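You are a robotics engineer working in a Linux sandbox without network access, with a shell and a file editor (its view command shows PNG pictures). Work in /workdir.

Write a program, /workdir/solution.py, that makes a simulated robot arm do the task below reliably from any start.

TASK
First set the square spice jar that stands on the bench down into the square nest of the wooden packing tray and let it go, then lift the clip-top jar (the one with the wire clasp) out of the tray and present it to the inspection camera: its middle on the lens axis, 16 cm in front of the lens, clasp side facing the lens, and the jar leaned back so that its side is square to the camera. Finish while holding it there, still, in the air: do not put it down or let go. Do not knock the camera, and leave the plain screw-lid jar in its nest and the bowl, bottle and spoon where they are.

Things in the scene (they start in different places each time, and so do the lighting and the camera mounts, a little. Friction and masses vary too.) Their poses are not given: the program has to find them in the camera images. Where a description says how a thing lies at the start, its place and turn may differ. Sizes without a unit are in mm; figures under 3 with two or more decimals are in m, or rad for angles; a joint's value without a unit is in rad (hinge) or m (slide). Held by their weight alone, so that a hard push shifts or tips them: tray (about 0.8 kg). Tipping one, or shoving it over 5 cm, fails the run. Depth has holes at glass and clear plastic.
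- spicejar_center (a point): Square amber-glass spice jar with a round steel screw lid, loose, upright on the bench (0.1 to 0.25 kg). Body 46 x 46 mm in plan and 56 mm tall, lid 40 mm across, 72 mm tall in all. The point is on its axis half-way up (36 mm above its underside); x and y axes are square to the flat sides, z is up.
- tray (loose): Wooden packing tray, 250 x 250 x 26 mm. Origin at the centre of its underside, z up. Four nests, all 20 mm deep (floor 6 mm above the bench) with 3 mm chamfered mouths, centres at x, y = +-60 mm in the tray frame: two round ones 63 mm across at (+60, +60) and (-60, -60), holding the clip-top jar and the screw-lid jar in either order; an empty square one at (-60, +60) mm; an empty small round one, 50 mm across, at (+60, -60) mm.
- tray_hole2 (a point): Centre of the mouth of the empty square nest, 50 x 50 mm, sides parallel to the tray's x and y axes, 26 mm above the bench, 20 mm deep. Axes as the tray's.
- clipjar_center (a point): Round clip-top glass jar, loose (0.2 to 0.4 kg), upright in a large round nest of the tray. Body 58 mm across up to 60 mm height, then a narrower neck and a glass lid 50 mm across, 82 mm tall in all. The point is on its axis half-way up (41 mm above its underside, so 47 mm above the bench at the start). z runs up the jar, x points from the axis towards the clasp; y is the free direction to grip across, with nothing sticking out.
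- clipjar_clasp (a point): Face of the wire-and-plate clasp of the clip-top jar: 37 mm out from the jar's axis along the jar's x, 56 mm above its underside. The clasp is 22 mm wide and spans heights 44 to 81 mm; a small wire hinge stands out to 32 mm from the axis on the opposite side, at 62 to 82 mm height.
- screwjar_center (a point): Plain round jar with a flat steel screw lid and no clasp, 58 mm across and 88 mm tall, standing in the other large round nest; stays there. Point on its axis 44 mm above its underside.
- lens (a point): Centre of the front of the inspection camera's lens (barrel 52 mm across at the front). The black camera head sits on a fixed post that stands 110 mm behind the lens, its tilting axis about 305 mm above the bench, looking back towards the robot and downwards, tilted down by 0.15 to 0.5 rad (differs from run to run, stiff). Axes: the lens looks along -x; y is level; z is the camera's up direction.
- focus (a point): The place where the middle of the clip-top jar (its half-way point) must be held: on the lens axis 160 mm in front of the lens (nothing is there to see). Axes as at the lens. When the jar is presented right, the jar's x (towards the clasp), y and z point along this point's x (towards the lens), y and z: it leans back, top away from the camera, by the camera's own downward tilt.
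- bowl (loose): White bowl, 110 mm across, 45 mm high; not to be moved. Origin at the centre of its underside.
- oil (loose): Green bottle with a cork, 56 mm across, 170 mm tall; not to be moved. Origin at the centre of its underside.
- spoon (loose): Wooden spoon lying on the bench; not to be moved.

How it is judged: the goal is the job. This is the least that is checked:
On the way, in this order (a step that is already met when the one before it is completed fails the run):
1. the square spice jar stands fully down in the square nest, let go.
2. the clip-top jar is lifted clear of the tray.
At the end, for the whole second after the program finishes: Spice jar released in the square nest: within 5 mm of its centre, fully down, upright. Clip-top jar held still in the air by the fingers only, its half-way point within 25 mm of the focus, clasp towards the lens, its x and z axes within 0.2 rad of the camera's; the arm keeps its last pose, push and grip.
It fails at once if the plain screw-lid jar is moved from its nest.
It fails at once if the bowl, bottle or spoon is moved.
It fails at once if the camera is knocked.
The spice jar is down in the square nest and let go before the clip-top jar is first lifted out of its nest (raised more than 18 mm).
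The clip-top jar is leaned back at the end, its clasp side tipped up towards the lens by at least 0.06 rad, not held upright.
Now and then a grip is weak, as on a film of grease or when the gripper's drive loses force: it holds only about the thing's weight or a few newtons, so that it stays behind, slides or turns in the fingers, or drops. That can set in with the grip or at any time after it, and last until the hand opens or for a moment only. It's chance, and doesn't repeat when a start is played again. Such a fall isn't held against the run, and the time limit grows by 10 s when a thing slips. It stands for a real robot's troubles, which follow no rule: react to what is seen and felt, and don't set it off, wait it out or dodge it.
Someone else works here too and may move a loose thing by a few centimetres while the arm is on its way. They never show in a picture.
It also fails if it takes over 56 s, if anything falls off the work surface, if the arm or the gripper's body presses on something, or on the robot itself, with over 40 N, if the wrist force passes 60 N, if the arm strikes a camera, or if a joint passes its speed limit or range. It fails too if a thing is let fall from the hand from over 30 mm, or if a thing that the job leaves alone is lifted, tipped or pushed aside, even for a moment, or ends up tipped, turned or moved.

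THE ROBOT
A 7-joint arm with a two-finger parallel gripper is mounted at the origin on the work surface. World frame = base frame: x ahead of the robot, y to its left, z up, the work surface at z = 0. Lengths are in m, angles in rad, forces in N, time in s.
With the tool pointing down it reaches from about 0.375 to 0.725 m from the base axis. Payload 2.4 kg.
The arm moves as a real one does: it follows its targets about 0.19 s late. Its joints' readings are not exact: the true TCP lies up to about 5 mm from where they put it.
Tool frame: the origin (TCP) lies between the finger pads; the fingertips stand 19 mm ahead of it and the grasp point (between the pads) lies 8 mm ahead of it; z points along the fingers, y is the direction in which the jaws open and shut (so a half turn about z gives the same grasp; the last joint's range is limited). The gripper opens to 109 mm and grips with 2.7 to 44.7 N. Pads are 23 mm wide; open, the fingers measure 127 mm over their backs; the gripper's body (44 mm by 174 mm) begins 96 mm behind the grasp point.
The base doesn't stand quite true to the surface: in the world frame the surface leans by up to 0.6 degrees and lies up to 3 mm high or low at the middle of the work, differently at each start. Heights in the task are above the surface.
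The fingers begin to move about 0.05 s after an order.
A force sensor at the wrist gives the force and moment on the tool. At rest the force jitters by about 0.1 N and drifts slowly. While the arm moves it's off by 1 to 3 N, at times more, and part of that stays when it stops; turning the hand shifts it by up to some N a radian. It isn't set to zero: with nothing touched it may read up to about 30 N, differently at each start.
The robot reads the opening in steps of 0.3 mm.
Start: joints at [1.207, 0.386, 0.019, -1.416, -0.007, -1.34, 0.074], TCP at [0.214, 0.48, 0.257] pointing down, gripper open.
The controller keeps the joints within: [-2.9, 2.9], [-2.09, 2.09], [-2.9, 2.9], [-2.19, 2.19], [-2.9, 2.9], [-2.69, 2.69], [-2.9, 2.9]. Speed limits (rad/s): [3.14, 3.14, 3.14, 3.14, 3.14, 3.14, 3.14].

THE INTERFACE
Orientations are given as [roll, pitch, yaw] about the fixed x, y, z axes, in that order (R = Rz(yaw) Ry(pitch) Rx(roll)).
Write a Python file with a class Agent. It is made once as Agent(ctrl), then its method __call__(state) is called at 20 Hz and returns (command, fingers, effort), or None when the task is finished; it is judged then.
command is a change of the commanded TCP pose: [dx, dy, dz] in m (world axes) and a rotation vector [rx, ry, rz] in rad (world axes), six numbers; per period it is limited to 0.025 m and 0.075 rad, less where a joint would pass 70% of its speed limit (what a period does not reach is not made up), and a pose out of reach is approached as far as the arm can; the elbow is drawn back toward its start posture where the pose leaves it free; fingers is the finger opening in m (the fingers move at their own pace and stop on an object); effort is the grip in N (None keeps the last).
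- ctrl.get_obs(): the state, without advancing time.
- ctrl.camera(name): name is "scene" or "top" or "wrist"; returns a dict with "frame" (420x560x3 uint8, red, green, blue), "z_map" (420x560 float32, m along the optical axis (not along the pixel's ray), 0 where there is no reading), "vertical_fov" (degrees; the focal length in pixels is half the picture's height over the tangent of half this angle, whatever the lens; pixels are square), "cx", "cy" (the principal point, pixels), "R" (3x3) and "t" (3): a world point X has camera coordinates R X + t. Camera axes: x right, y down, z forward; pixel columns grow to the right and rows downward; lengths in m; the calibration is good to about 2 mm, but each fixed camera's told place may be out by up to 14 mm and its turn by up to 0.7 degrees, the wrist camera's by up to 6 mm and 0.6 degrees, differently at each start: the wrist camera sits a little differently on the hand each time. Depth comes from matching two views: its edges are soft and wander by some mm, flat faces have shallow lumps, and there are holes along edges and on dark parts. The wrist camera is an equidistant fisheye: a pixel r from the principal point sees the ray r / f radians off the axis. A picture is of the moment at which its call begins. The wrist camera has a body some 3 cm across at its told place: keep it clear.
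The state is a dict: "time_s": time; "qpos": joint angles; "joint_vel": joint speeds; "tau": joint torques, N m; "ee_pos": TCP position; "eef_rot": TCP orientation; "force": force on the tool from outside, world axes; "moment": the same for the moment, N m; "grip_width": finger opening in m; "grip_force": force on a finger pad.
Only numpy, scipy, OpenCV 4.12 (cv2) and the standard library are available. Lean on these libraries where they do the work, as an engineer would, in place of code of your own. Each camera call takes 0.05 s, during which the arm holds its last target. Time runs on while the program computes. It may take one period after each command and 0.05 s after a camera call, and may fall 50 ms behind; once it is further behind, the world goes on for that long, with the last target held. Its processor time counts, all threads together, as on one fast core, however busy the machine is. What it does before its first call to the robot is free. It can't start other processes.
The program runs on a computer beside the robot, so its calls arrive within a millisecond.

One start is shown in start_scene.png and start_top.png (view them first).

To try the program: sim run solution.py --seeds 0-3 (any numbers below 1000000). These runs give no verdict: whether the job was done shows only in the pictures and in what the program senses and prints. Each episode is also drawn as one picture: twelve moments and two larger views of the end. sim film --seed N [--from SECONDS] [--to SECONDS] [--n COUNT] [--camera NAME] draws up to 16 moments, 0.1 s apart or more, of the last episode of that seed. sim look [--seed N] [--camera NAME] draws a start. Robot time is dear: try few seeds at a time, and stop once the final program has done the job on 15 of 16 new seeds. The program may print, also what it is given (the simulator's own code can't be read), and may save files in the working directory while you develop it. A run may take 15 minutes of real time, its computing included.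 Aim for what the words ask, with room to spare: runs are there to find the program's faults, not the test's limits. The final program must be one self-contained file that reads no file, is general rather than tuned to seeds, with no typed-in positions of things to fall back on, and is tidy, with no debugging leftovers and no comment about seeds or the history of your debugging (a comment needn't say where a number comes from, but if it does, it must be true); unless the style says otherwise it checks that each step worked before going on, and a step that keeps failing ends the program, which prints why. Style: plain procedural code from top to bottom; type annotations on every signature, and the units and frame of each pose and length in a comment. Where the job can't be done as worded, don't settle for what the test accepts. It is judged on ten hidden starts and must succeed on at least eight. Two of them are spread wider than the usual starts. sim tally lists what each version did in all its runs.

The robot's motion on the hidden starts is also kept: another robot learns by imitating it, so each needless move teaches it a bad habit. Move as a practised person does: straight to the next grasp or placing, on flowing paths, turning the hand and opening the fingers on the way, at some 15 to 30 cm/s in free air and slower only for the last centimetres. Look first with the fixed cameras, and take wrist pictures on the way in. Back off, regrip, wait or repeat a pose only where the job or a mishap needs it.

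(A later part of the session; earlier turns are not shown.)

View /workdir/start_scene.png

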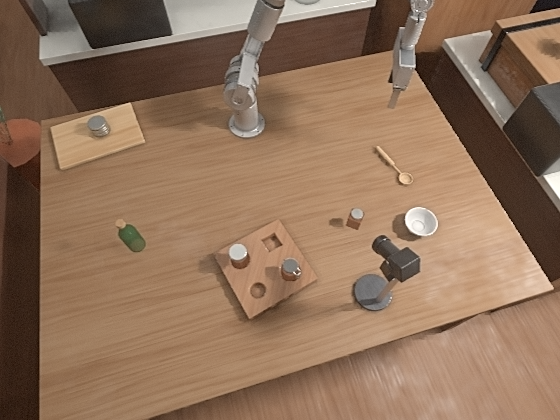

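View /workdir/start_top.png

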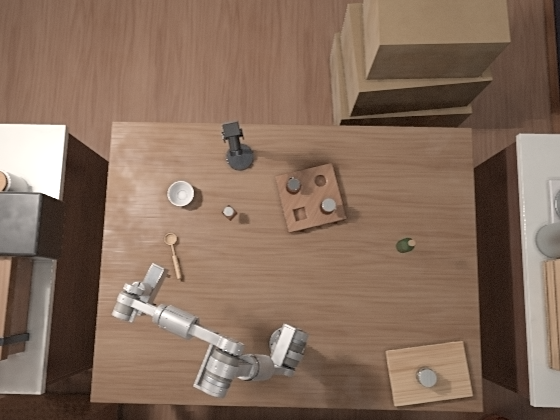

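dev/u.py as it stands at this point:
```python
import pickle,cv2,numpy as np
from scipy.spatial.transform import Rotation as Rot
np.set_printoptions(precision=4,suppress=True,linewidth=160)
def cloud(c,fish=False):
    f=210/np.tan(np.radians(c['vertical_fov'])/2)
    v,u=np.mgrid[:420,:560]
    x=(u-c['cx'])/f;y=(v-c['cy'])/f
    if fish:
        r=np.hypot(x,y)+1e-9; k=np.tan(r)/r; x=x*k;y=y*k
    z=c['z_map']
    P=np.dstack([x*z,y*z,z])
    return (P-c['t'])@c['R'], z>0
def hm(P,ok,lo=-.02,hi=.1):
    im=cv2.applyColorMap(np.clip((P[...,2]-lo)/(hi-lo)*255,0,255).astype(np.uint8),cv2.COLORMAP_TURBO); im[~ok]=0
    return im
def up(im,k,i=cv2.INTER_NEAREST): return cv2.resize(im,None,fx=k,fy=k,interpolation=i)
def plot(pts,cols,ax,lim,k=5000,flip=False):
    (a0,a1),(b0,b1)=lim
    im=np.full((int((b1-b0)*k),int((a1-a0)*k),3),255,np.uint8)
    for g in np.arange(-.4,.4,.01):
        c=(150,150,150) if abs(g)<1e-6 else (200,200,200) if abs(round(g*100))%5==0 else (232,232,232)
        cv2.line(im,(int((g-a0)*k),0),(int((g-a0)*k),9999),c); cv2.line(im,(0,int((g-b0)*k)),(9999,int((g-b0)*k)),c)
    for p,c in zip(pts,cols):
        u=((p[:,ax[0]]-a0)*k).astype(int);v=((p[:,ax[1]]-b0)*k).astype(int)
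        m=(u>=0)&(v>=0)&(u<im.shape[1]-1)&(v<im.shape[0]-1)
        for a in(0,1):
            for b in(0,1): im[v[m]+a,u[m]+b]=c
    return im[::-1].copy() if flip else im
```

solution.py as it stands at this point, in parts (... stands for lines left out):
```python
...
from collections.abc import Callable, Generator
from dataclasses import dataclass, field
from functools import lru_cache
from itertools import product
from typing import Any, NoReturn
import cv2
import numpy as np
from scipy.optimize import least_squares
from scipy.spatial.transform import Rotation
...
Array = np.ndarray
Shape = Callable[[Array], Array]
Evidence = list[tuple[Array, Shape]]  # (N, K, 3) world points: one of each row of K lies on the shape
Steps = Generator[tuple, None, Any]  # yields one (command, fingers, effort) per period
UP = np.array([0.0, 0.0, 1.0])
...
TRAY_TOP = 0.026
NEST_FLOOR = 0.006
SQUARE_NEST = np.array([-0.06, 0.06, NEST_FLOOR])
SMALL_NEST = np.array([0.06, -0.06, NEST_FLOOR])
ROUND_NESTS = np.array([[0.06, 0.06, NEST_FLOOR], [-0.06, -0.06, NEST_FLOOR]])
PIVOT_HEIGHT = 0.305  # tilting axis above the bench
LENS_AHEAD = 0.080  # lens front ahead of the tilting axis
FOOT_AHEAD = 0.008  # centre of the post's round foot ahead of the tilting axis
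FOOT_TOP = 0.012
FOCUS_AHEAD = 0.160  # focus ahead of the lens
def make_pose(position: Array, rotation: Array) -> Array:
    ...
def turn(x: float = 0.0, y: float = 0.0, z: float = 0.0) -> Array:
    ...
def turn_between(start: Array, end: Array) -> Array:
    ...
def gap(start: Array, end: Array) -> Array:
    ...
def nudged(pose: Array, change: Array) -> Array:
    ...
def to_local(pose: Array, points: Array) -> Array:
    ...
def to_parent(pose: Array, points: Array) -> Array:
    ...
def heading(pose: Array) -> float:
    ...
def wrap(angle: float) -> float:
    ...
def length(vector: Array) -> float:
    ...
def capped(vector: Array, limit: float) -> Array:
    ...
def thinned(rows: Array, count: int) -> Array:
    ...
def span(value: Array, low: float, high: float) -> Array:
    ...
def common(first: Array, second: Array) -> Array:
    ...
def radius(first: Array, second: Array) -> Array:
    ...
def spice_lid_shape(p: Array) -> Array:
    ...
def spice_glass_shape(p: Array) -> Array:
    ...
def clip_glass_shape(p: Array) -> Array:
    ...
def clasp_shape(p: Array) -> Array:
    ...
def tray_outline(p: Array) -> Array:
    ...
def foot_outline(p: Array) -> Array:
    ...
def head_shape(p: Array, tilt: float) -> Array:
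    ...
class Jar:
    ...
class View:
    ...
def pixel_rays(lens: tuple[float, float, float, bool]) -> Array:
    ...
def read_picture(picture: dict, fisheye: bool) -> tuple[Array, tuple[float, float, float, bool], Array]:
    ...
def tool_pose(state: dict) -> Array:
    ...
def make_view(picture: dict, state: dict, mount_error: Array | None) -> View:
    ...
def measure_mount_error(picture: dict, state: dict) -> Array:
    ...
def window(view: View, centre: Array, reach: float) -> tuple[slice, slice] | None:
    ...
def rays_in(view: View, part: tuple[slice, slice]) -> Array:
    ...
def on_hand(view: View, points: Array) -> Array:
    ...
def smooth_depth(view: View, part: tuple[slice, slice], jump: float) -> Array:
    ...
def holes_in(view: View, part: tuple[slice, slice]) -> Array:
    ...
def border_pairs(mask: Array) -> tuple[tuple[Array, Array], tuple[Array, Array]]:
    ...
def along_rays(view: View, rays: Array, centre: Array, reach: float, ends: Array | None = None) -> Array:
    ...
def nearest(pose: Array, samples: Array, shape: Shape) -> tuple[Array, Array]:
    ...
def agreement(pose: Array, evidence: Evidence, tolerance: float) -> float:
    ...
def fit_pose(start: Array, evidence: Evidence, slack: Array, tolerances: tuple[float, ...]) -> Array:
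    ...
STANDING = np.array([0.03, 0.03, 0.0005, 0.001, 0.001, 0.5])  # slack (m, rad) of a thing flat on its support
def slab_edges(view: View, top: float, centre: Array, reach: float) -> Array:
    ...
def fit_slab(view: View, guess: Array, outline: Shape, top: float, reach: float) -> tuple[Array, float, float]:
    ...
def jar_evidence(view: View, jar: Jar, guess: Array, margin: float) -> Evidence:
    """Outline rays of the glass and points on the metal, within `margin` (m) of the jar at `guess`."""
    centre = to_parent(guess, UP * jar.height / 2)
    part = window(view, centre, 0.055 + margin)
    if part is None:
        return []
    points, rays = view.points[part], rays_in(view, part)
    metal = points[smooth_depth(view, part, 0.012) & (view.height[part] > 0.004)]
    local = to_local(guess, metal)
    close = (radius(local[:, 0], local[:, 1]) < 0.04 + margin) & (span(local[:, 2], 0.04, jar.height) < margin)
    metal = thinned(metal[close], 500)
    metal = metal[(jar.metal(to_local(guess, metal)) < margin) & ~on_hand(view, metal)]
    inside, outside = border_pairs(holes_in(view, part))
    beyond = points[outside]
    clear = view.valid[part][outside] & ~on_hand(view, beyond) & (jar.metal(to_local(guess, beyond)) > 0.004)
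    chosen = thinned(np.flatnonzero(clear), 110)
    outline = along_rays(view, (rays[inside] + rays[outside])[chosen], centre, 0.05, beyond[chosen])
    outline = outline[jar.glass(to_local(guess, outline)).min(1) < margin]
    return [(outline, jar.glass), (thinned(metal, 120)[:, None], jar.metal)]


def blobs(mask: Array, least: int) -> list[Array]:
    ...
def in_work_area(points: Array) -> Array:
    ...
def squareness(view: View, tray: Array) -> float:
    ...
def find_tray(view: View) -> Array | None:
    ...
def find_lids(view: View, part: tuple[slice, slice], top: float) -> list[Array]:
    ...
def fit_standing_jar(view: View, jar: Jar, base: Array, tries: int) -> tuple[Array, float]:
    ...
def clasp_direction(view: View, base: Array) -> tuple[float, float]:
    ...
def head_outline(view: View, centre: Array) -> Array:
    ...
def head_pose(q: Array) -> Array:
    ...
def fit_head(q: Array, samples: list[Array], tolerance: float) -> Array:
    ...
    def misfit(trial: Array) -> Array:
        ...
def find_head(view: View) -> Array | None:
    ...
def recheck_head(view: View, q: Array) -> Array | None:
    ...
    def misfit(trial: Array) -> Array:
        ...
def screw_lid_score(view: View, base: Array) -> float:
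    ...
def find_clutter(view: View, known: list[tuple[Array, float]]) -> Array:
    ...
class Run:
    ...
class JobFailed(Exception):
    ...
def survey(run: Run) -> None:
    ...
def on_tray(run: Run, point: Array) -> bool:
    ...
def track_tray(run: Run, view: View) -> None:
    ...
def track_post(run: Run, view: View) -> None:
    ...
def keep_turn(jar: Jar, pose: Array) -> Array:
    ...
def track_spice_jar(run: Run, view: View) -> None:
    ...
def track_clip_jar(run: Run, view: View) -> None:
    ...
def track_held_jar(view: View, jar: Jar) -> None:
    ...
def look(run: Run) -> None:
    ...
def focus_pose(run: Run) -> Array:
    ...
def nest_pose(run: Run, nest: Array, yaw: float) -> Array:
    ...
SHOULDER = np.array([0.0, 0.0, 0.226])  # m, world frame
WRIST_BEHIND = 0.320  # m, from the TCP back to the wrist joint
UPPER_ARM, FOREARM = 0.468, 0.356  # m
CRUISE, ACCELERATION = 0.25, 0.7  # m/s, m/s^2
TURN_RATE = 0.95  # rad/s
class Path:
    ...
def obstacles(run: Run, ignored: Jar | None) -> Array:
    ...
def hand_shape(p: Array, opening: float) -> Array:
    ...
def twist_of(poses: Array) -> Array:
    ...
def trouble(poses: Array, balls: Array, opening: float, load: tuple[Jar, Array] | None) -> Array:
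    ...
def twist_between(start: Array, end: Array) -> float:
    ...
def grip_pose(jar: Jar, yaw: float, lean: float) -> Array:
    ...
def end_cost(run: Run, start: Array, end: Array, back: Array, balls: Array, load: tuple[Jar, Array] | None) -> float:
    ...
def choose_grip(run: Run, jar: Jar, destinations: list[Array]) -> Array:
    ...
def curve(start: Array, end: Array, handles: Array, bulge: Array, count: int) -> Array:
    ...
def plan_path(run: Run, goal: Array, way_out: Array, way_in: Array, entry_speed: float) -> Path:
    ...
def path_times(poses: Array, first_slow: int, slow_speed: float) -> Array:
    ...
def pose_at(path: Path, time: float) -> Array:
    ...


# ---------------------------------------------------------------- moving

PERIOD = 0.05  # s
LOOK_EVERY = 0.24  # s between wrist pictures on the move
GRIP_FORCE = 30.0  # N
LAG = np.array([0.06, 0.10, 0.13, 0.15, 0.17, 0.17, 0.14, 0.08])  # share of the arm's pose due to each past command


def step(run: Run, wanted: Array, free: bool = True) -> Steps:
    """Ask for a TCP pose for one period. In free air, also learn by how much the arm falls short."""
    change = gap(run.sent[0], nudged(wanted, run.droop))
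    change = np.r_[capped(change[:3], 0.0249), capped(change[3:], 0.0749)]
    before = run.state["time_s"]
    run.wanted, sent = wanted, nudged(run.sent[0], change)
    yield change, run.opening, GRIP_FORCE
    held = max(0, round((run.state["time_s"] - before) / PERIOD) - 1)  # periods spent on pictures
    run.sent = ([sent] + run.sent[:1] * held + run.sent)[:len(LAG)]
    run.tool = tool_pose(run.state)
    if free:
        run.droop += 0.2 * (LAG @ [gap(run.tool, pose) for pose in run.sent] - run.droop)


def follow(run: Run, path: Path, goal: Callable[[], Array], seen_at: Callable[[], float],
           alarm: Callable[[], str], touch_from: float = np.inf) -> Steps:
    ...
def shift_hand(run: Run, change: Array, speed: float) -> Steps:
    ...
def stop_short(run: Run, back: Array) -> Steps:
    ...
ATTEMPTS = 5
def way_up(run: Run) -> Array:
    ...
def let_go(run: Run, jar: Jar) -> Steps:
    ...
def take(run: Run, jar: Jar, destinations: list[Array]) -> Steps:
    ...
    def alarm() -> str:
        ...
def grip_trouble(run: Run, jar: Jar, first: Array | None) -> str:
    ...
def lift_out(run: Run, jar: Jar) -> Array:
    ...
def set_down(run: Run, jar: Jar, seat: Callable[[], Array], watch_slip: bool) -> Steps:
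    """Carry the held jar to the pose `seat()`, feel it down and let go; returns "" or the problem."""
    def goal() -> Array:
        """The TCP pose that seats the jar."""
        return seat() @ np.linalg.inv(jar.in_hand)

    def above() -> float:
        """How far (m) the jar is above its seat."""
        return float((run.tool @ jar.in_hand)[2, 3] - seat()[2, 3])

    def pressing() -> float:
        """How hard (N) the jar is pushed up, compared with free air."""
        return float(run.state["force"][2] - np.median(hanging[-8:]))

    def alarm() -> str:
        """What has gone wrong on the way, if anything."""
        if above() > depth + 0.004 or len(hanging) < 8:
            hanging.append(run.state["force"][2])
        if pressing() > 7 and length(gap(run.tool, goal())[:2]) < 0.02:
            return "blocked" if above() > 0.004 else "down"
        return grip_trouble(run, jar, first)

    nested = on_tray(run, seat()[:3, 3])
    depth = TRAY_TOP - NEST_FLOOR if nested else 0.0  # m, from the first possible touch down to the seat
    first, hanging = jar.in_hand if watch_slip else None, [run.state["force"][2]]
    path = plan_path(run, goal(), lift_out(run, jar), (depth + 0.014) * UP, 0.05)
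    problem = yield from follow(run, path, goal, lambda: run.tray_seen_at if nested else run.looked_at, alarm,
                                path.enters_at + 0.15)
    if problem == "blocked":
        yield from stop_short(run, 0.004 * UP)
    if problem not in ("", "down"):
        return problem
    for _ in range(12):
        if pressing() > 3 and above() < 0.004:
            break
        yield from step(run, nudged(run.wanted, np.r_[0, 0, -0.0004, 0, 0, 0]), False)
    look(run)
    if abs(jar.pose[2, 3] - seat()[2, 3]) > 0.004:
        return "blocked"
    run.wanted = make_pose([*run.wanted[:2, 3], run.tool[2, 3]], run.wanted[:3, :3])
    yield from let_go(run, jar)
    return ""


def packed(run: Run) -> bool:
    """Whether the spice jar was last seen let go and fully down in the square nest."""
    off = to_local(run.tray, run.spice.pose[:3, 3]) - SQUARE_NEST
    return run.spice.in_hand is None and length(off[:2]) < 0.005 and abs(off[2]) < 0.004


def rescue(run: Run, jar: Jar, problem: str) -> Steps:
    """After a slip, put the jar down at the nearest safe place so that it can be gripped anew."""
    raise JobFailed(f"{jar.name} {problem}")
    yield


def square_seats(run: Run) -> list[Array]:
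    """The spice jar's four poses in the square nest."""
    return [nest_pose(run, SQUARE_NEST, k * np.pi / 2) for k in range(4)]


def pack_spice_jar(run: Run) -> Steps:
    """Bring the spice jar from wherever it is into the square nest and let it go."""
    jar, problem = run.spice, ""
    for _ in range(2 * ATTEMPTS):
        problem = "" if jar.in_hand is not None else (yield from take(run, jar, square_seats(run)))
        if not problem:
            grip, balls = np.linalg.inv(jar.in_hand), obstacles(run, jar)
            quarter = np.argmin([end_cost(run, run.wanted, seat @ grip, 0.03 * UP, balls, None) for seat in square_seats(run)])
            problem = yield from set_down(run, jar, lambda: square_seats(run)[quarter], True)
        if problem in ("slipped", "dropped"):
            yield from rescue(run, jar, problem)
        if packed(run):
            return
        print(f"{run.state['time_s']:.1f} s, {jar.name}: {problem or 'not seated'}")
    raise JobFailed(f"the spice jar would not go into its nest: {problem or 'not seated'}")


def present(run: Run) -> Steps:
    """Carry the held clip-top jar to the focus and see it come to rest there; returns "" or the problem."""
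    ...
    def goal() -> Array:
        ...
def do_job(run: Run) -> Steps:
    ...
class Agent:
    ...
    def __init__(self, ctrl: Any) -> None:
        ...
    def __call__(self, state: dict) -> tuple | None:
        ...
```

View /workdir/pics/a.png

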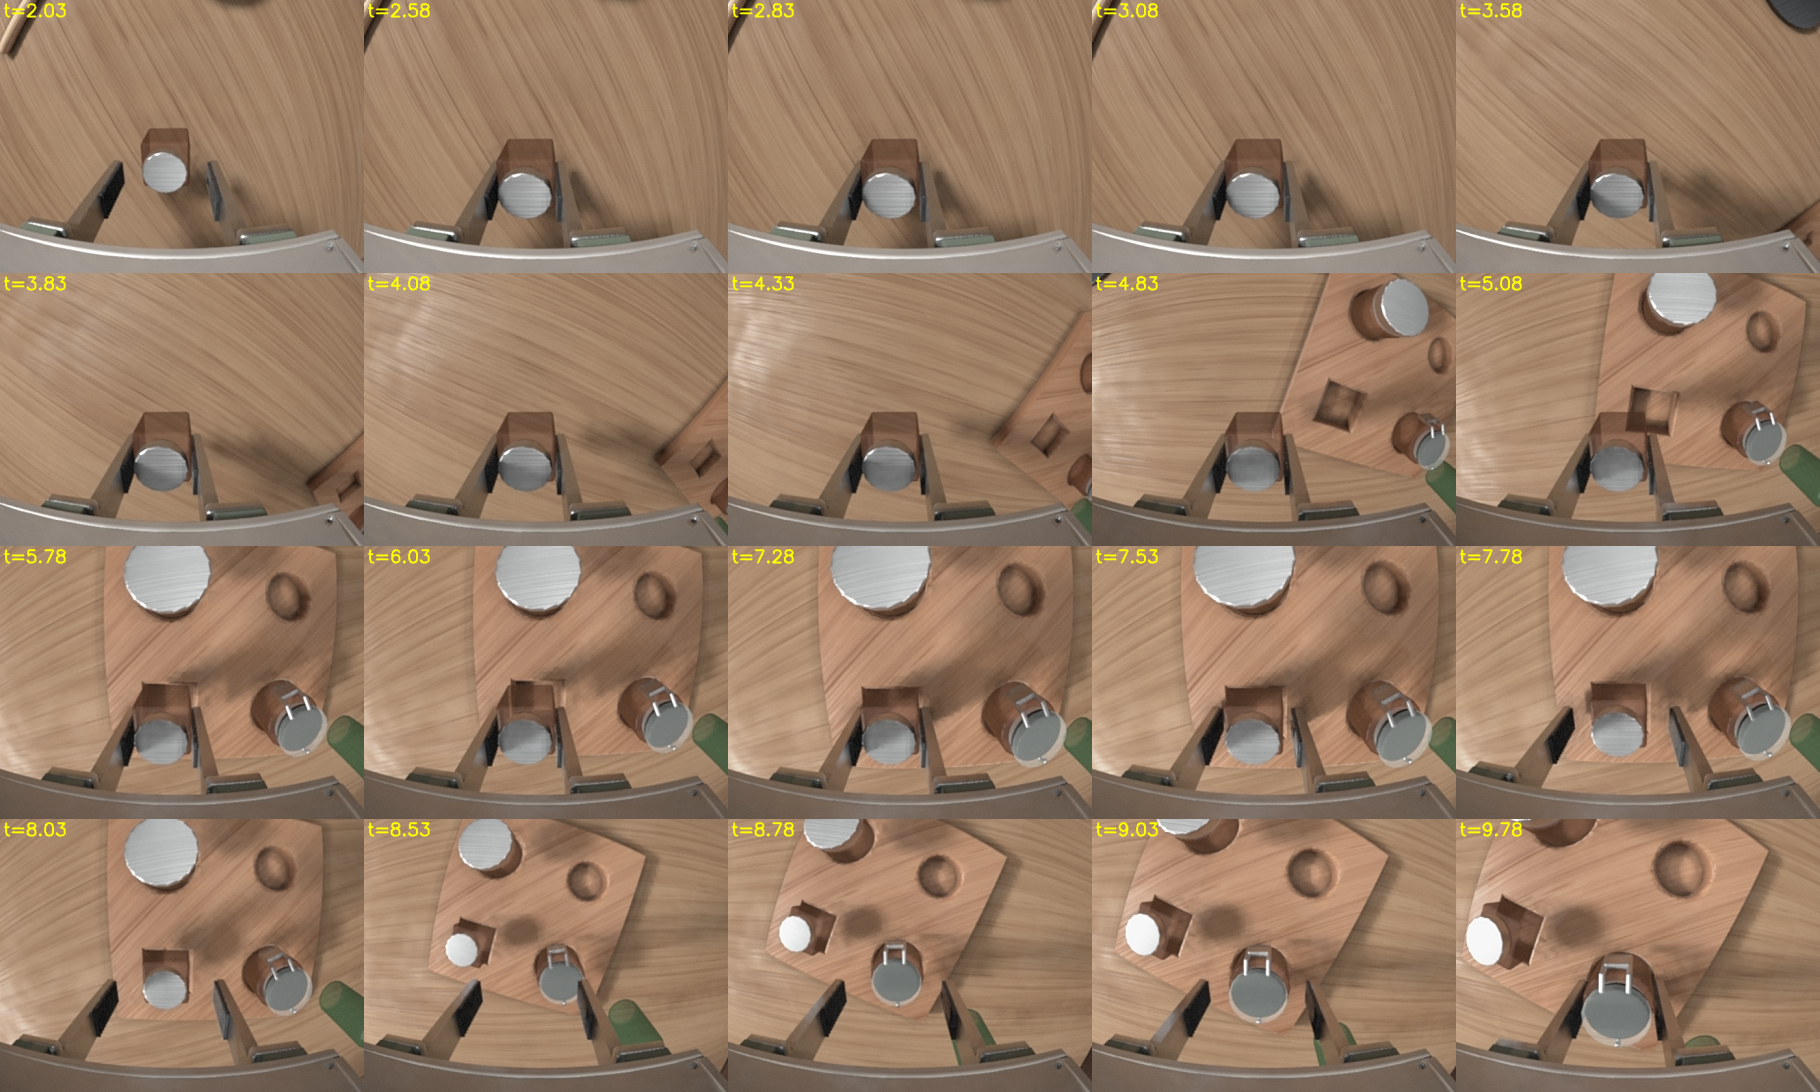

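```bash
cd /workdir; cat > dev/lag.py <<'E'
from u import *
import sys;sys.path.insert(0,'.')
import solution as S
sets=[]
log,pics=pickle.load(open('data/ex1.pkl','rb'));log=[l for l in log if l[0]['time_s']<9]
sets.append((np.array([l[0]['time_s'] for l in log]),np.array([l[1] for l in log]),np.array([l[0]['ee_pos'] for l in log]),[o['time_s'] for n,o,c in pics]))
for tag in sys.argv[1:]:
    log,pics,me=pickle.load(open(f'data/run_{tag}.pkl','rb'));log=[l for l in log if l['cmd'] is not None]
    sets.append((np.array([l['st']['time_s'] for l in log]),log[0]['st']['ee_pos']+np.cumsum([l['cmd'][0][:3] for l in log],0),np.array([l['st']['ee_pos'] for l in log]),[o['time_s'] for n,o,c in pics]))
N=24;As=[];ys=[];meta=[]
for t,C,X,pt in sets:
    # command i is complete at t[i+1]
    done=np.r_[t[1:],t[-1]+.05]
    cmd=lambda tt:C[np.clip(np.searchsorted(done,tt+.012,'right')-1,0,None)]
    for i in range(8,len(t)):
        As.append(np.stack([cmd(t[i]-.05*j)-cmd(t[i]) for j in range(1,N)],-1));ys.append(X[i]-cmd(t[i]));meta.append(t[i])
A=np.array(As);y=np.array(ys)
for n,lam in((7,.003),(11,.003),(15,.003),(N-1,.003)):
    B=np.concatenate([A[...,:n],np.tile(np.eye(3),(len(A),1,1))],-1).reshape(-1,n+3)
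    D=np.c_[np.diff(np.eye(n),2,axis=0),np.zeros((n-2,3))]*lam*10
    h=np.linalg.lstsq(np.r_[B,D],np.r_[y.ravel(),np.zeros(n-2)],rcond=None)[0];e=(B@h-y.ravel()).reshape(-1,3)
    print(n,np.r_[1-h[:n].sum(),h[:n]].round(3),h[n:],e.std(0),abs(e).max())
print(np.c_[meta,e*1e3][::3].round(1).tolist())
E
python3 dev/lag.py 8777
cat > dev/t6.py <<'E'
from u import *
import sys;sys.path.insert(0,'.')
import solution as S
log,pics,me=pickle.load(open('data/run_8777.pkl','rb'))
jar=S.Run(*[None]*5).clip
for n,o,c in pics:
    if n=='wrist' and 8.7<o['time_s']<10.2:
        v=S.make_view(c,o,me);l=min(log,key=lambda l:abs(l['st']['time_s']-o['time_s']));G=l['jars'][1][0] if l['jars'][1][1] is None else v.tool@l['jars'][1][1]
        for m in(.008,.025):
            ev=S.jar_evidence(v,jar,G,m);print(o['time_s'],m,[len(e[0]) for e in ev],S.agreement(G,ev[:1],.002),S.agreement(G,ev[1:],.002))
L=S.to_local(G,ev[1][0][:,0]);print((L[::4]*1e3).round())
E
python3 dev/t6.py
```

```text
7 [0.033 0.042 0.158 0.237 0.239 0.178 0.095 0.019] [ 0.0023 -0.0006  0.0017] [0.0012 0.0009 0.0013] 0.00416274444458713
11 [ 0.04   0.04   0.15   0.233  0.237  0.176  0.097  0.033 -0.002 -0.001  0.007 -0.011] [ 0.0023 -0.0006  0.0017] [0.0012 0.0009 0.0013] 0.004161515158202887
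15 [ 0.044  0.036  0.152  0.233  0.233  0.173  0.094  0.035 -0.     0.002  0.016  0.001 -0.017 -0.01   0.002  0.005] [ 0.0023 -0.0006  0.0017] [0.0012 0.0009 0.0013] 0.00414897602278223
23 [ 0.046  0.035  0.15   0.231  0.233  0.175  0.097  0.037 -0.001 -0.001  0.013 -0.    -0.019 -0.013  0.005  0.01   0.006  0.005  0.001 -0.003 -0.004 -0.01
 -0.009  0.015] [ 0.0023 -0.0006  0.0017] [0.0012 0.0009 0.0013] 0.00416134881808174
[[0.5, -0.5, 0.3, 1.1], [0.6, -0.9, -0.0, 0.8], [0.8, -1.8, -0.1, -1.8], [1.0, -2.1, 0.6, -2.6], [1.2, -0.9, -0.4, -1.9], [1.4, -1.5, 0.8, -1.6], [1.6, -0.0, -0.3, -1.3], [1.8, 0.1, -0.1, -0.7], [1.9, 0.1, -0.3, 0.1], [2.1, 0.4, -0.4, 1.1], [2.2, 1.6, -1.6, 1.8], [2.4, 0.9, -1.3, 1.4], [2.6, -0.2, 0.9, 0.7], [2.8, -0.8, 0.8, 0.4], [3.0, -1.2, 1.3, 0.2], [3.2, -1.3, 1.3, 0.3], [3.3, -1.6, 1.0, 0.2], [3.5, -0.9, 1.0, 0.3], [3.6, 0.3, 0.8, -0.3], [3.8, 1.3, 0.1, -0.6], [4.0, 0.2, -0.1, -0.6], [4.2, 2.2, 0.6, -0.7], [4.4, 1.8, 0.4, -0.8], [4.6, 2.3, 1.4, -0.7], [4.7, 1.2, -0.1, -0.0], [4.8, 0.4, -0.6, 0.6], [5.0, -0.3, -0.6, 1.5], [5.2, -1.8, -2.1, 0.8], [5.4, 0.4, -1.4, 1.1], [5.6, 0.7, 0.8, -0.9], [5.8, 0.3, 0.3, -1.0], [6.0, 1.4, 2.1, -1.0], [6.2, 1.3, 1.3, -0.7], [6.3, 0.4, 0.1, -0.1], [6.4, -0.1, -0.5, 0.3], [6.6, -1.0, -0.7, 1.0], [6.8, -1.7, -1.0, 1.3], [7.0, -0.6, -0.3, 0.5], [7.1, 0.8, -0.3, 0.1], [7.2, 0.7, -0.2, 0.1], [7.4, 0.6, -0.1, 0.1], [7.6, 0.9, 0.3, 0.3], [7.7, 0.9, 0.0, 0.7], [7.8, 0.6, -1.2, 0.8], [8.0, 0.7, -0.8, 1.0], [8.2, 0.9, -0.8, 1.2], [8.3, 1.8, -1.0, 2.2], [8.4, 2.8, -1.0, 3.2], [8.6, 2.6, 0.2, 2.9], [8.8, 1.4, -0.1, 1.4], [8.9, 0.8, 0.1, 0.0], [0.9, -1.0, 0.3, 0.9], [1.0, -1.1, -0.1, 0.7], [1.2, -0.9, -0.1, -1.8], [1.4, -1.1, 0.0, -2.5], [1.6, -0.6, -0.7, -1.6], [1.8, -1.5, 0.6, -1.4], [2.0, -1.5, 1.0, -2.3], [2.2, -1.8, 1.8, -2.2], [2.3, -1.0, 0.7, -1.2], [2.5, -0.4, 0.0, -1.0], [2.7, 0.1, -0.6, -0.5], [2.8, 0.2, -0.8, 1.1], [3.0, 2.5, -0.8, 2.6], [3.2, -1.5, -0.5, 0.7], [3.4, -1.7, 1.8, 0.2], [3.6, -1.5, 0.4, 0.2], [3.8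, -1.7, 0.7, 0.3], [4.0, -1.5, 1.3, 0.2], [4.2, 1.1, 0.8, -0.1], [4.3, 0.6, -0.2, -0.7], [4.5, 1.9, 0.4, -0.8], [4.7, 1.6, 0.7, -0.9], [4.9, 0.5, 0.0, -0.9], [5.1, 1.8, 1.4, -0.7], [5.3, 2.4, 0.5, -0.8], [5.4, -0.1, 0.1, -1.0], [5.6, -0.9, -0.3, -0.5], [5.7, -1.2, -0.3, -3.9], [5.9, -0.2, 0.6, 1.6], [6.1, 1.5, -3.2, 1.5], [6.3, -0.5, -0.6, 2.0], [6.5, -2.0, 0.9, -1.3], [6.6, -0.8, 0.4, -0.6], [6.8, -0.8, -0.2, -0.2], [6.9, -0.4, -0.3, 0.4], [7.1, -0.2, -0.2, -0.0], [7.2, -0.2, -0.0, 0.1], [7.4, -1.0, 0.3, 0.4], [7.6, -0.1, 0.1, 2.2], [7.8, 2.4, -0.9, 1.6], [8.0, -0.1, -0.4, -0.1], [8.2, -0.9, -0.5, 1.7], [8.4, -0.2, 1.1, 1.2], [8.5, -0.8, 0.9, 0.1], [8.7, -0.5, 2.6, -2.3], [8.9, -0.7, 1.5, -3.3], [9.1, -1.1, 0.3, -1.7], [9.3, -1.8, -1.1, -1.5], [9.4, -1.2, -0.9, -1.4], [9.6, -1.4, -0.5, -0.8], [9.8, -1.4, -0.7, 1.0], [10.0, 1.2, -2.1, 3.4], [10.2, 0.4, -1.0, 1.8], [10.4, -0.1, -0.6, 0.1], [10.5, 1.2, -1.3, 0.7], [10.7, -1.0, -0.5, -0.1], [10.8, -0.7, -0.7, -0.0], [11.0, -0.5, -0.9, 0.1], [11.1, 0.1, -0.7, 0.2], [11.3, 0.2, -0.4, 0.4]]
8.7833 0.008 [108, 120] 63.7538017181821 103.7834608761984
8.7833 0.025 [89, 67] 54.830058343233276 26.973400372072298
9.0333 0.008 [104, 120] 66.99362801968505 103.39514408313275
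9.0333 0.025 [79, 62] 48.483756325216035 27.52069674269101
9.5333 0.008 [96, 120] 39.2274603102351 104.09137331926436
9.5333 0.025 [79, 84] 31.377152596999963 37.217672253516014
9.7833 0.008 [91, 120] 35.144204514984125 96.32713975091923
9.7833 0.025 [84, 79] 31.070643126356295 30.252987753208984
10.0333 0.008 [94, 120] 58.68977039026103 103.33622886719469
10.0333 0.025 [81, 120] 43.028013304210894 97.01451135132726
[[ 37.   5.  43.]
 [ 37.   8.  47.]
 [ 37.  -4.  49.]
 [ 37.   6.  51.]
 [ 37.  -5.  53.]
 [ 37.   6.  57.]
 [ 37.  -4.  59.]
 [ 37.  -7.  59.]
 [ 37.   5.  63.]
 [ 37.  -5.  64.]
 [ 37.   7.  67.]
 [ 36.  -2.  67.]
 [ 35. -10.  64.]
 [ 35.  10.  68.]
 [ 34.   2.  66.]
 [ 34.  -6.  66.]
 [ 35.   9.  73.]
 [ 34.  -8.  75.]
 [ 33.  10.  76.]
 [ 32. -10.  76.]
 [ 31.   7.  78.]
 [ 29.   9.  79.]
 [ 28.   9.  78.]
 [ 24.  -5.  71.]
 [ 27.  10.  79.]
 [ 25. -11.  77.]
 [ 25. -10.  79.]
 [ 25.  -9.  80.]
 [ 24.  -9.  82.]
 [ 17. -17.  72.]]
```

```bash
cd /workdir; python3 - <<'E'
s=open('solution.py').read()
def rep(a,b,n=1):
    global s
    assert s.count(a)>=1,a
    s=s.replace(a,b)
rep('''    metal = points[smooth_depth(view, part, 0.012) & (view.height[part] > 0.004)]
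''','''    height = view.height[part]
    metal = points[smooth_depth(view, part, 0.012) & (height > 0.008) & (np.abs(height - TRAY_TOP) > 0.004)]
''')
rep("thinned(metal[close], 500)","thinned(metal[close], 700)")
rep("[0.06, 0.10, 0.13, 0.15, 0.17, 0.17, 0.14, 0.08]","[0.03, 0.04, 0.16, 0.24, 0.24, 0.18, 0.09, 0.02]")
rep('''        run.droop += 0.2 * (LAG @ [gap(run.tool, pose) for pose in run.sent] - run.droop)
''','''        # Joint friction makes the shortfall wander by some mm at speed; more than that is a cut command.
        news = LAG @ [gap(run.tool, pose) for pose in run.sent] - run.droop
        usual = np.r_[capped(news[:3], 0.005), capped(news[3:], 0.015)]
        slow = length(gap(run.sent[-1], run.sent[0])[:3]) < 0.025
        run.droop += (0.15 if slow else 0.05) * usual + 0.3 * (news - usual)
''')
rep('''    for _ in range(12):
        if pressing() > 3 and above() < 0.004:
            break
        yield from step(run, nudged(run.wanted, np.r_[0, 0, -0.0004, 0, 0, 0]), False)
''','''    for tick in range(14):
        if above() < 0.001 or pressing() > 3:
            break
        yield from step(run, nudged(run.wanted, np.r_[0, 0, -0.0004 * (tick > 4), 0, 0, 0]), False)
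''')
rep('''    path = plan_path(run, goal(), lift_out(run, jar), (depth + 0.014) * UP, 0.05)
    problem = yield from follow(run, path, goal, lambda: run.tray_seen_at if nested else run.looked_at, alarm,
                                path.enters_at + 0.15)
''','''    way_out, way_in = lift_out(run, jar), (depth + 0.017) * UP
    off = gap(goal(), run.wanted)
    if not watch_slip and length(off[:2]) < 0.006 and off[2] < way_in[2]:  # it has barely left the seat
        way_out, way_in = np.zeros(3), max(off[2], 0.001) * UP
    path = plan_path(run, goal(), way_out, way_in, 0.05)
    problem = yield from follow(run, path, goal, lambda: run.tray_seen_at if nested else run.looked_at, alarm,
                                path.enters_at + 0.2)
''')
a=s.index("def rescue");b=s.index("def square_seats")
s=s[:a]+'''def rescue(run: Run, jar: Jar, problem: str) -> Steps:
    """After a slip, put the jar down at the nearest safe place so that it can be gripped anew."""
    if problem == "slipped":
        yield from stop_short(run, np.zeros(3))
        look(run)
        here = run.tool @ jar.in_hand
        spot = make_pose([*here[:2, 3], run.bench], turn(z=heading(here)))
        crowded = trouble((spot @ np.linalg.inv(jar.in_hand))[None], obstacles(run, jar), 0.085, (jar, jar.in_hand))[0]
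        if np.abs(to_local(run.tray, spot[:3, 3])[:2]).max() > 0.165 and crowded < 0.01:
            problem = yield from set_down(run, jar, lambda: spot, False)
        else:
            nest, yaw = ROUND_NESTS[run.clip_nest], heading(here) - heading(run.tray)
            if jar is run.spice:
                nest, yaw = SQUARE_NEST, round(yaw / jar.period) * jar.period
            problem = yield from set_down(run, jar, lambda: nest_pose(run, nest, yaw), False)
    if problem == "dropped":
        yield from stop_short(run, np.zeros(3))
        yield from let_go(run, jar)
        for _ in range(12):
            yield from step(run, run.wanted)
        look(run)
        raise JobFailed(f"{jar.name} {problem}")


'''+s[b:]
open('solution.py','w').write(s)
E
sim run dev/wrap.py --seeds 0-3
```

```text
seed 0: stopped at 14.67 s: the program stopped with an error, or used up its computing time (14.67 s, 0.12 s of it while the program computed)
  peaks (forces smoothed over 0.04 s; joint_speed as a share of its limit): {'wrist_N': 31.65, 'joint_speed': 0.38}
  printed:
    Traceback (most recent call last):
      File "/workdir/dev/wrap.py", line 43, in __call__
        pickle.dump((s.log,s.spy.pics,r.mount_error),open('/workdir/data/run_%s.pkl'%tag,'wb'))
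        ~~~~~~~~~~~^^^^^^^^^^^^^^^^^^^^^^^^^^^^^^^^^^^^^^^^^^^^^^^^^^^^^^^^^^^^^^^^^^^^^^^^^^^^
    OSError: [Errno 27] File too large
    5.9 s, spice jar: blocked
    finished at 13.07 spice off [-1.5 -0.6 -0. ]
    AUDIT n 4651 err mm [1.6 0.9 0.1] rad [ 0.004 -0.001  0.018] own [ 1.6  1.7  0.2  0.4  0.5 16. ]
    log 8777
seed 1: ran (12.82 s, 0.17 s of it while the program computed)
  peaks (forces smoothed over 0.04 s; joint_speed as a share of its limit): {'wrist_N': 11.37, 'joint_speed': 0.24}
  printed:
    finished at 9.86 spice off [-0.2 -1.  -0. ]
    AUDIT n 5046 err mm [1.  0.6 1.6] rad [-0.009  0.002 -0.028] own [  0.5  -1.    0.7  -2.2   3.7 -19.6]
    log 4109
seed 2: stopped at 13.86 s: the program stopped with an error, or used up its computing time (13.86 s, 0.11 s of it while the program computed)
  peaks (forces smoothed over 0.04 s; joint_speed as a share of its limit): {'wrist_N': 21.94, 'joint_speed': 0.26}; upsets: ['spicejar was moved 19 mm at 1.5 s']
  printed:
    Traceback (most recent call last):
      File "/workdir/dev/wrap.py", line 43, in __call__
        pickle.dump((s.log,s.spy.pics,r.mount_error),open('/workdir/data/run_%s.pkl'%tag,'wb'))
        ~~~~~~~~~~~^^^^^^^^^^^^^^^^^^^^^^^^^^^^^^^^^^^^^^^^^^^^^^^^^^^^^^^^^^^^^^^^^^^^^^^^^^^^
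    OSError: [Errno 27] File too large
    5.8 s, spice jar: blocked
    finished at 12.26 spice off [-1.  -0.9  0.2]
    AUDIT n 5137 err mm [1.5 2.3 4.4] rad [ 0.004  0.025 -0.003] own [0.9 0.6 0.3 4.5 0.7 4.3]
    log 6901
seed 3: stopped at 13.67 s: the program stopped with an error, or used up its computing time (13.67 s, 0.12 s of it while the program computed)
  peaks (forces smoothed over 0.04 s; joint_speed as a share of its limit): {'wrist_N': 12.57, 'joint_speed': 0.3}; upsets: ['spicejar was moved 25 mm at 1.4 s']
  printed:
    Traceback (most recent call last):
      File "/workdir/dev/wrap.py", line 43, in __call__
        pickle.dump((s.log,s.spy.pics,r.mount_error),open('/workdir/data/run_%s.pkl'%tag,'wb'))
        ~~~~~~~~~~~^^^^^^^^^^^^^^^^^^^^^^^^^^^^^^^^^^^^^^^^^^^^^^^^^^^^^^^^^^^^^^^^^^^^^^^^^^^^
    OSError: [Errno 27] File too large
    finished at 12.07 spice off [ 0.6  2.3 -0.1]
    AUDIT n 5580 err mm [ 3.4 -2.3 -2.3] rad [ 0.005 -0.007  0.02 ] own [ 1.7 -0.4  0.  -5.8 -1.3  7.2]
    log 0981
seed 0 drawn, picture: /workdir/pics/film_18_0.png
seed 1 drawn, picture: /workdir/pics/film_18_1.png
seed 2 drawn, picture: /workdir/pics/film_18_2.png
seed 3 drawn, picture: /workdir/pics/film_18_3.png
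4 run
```

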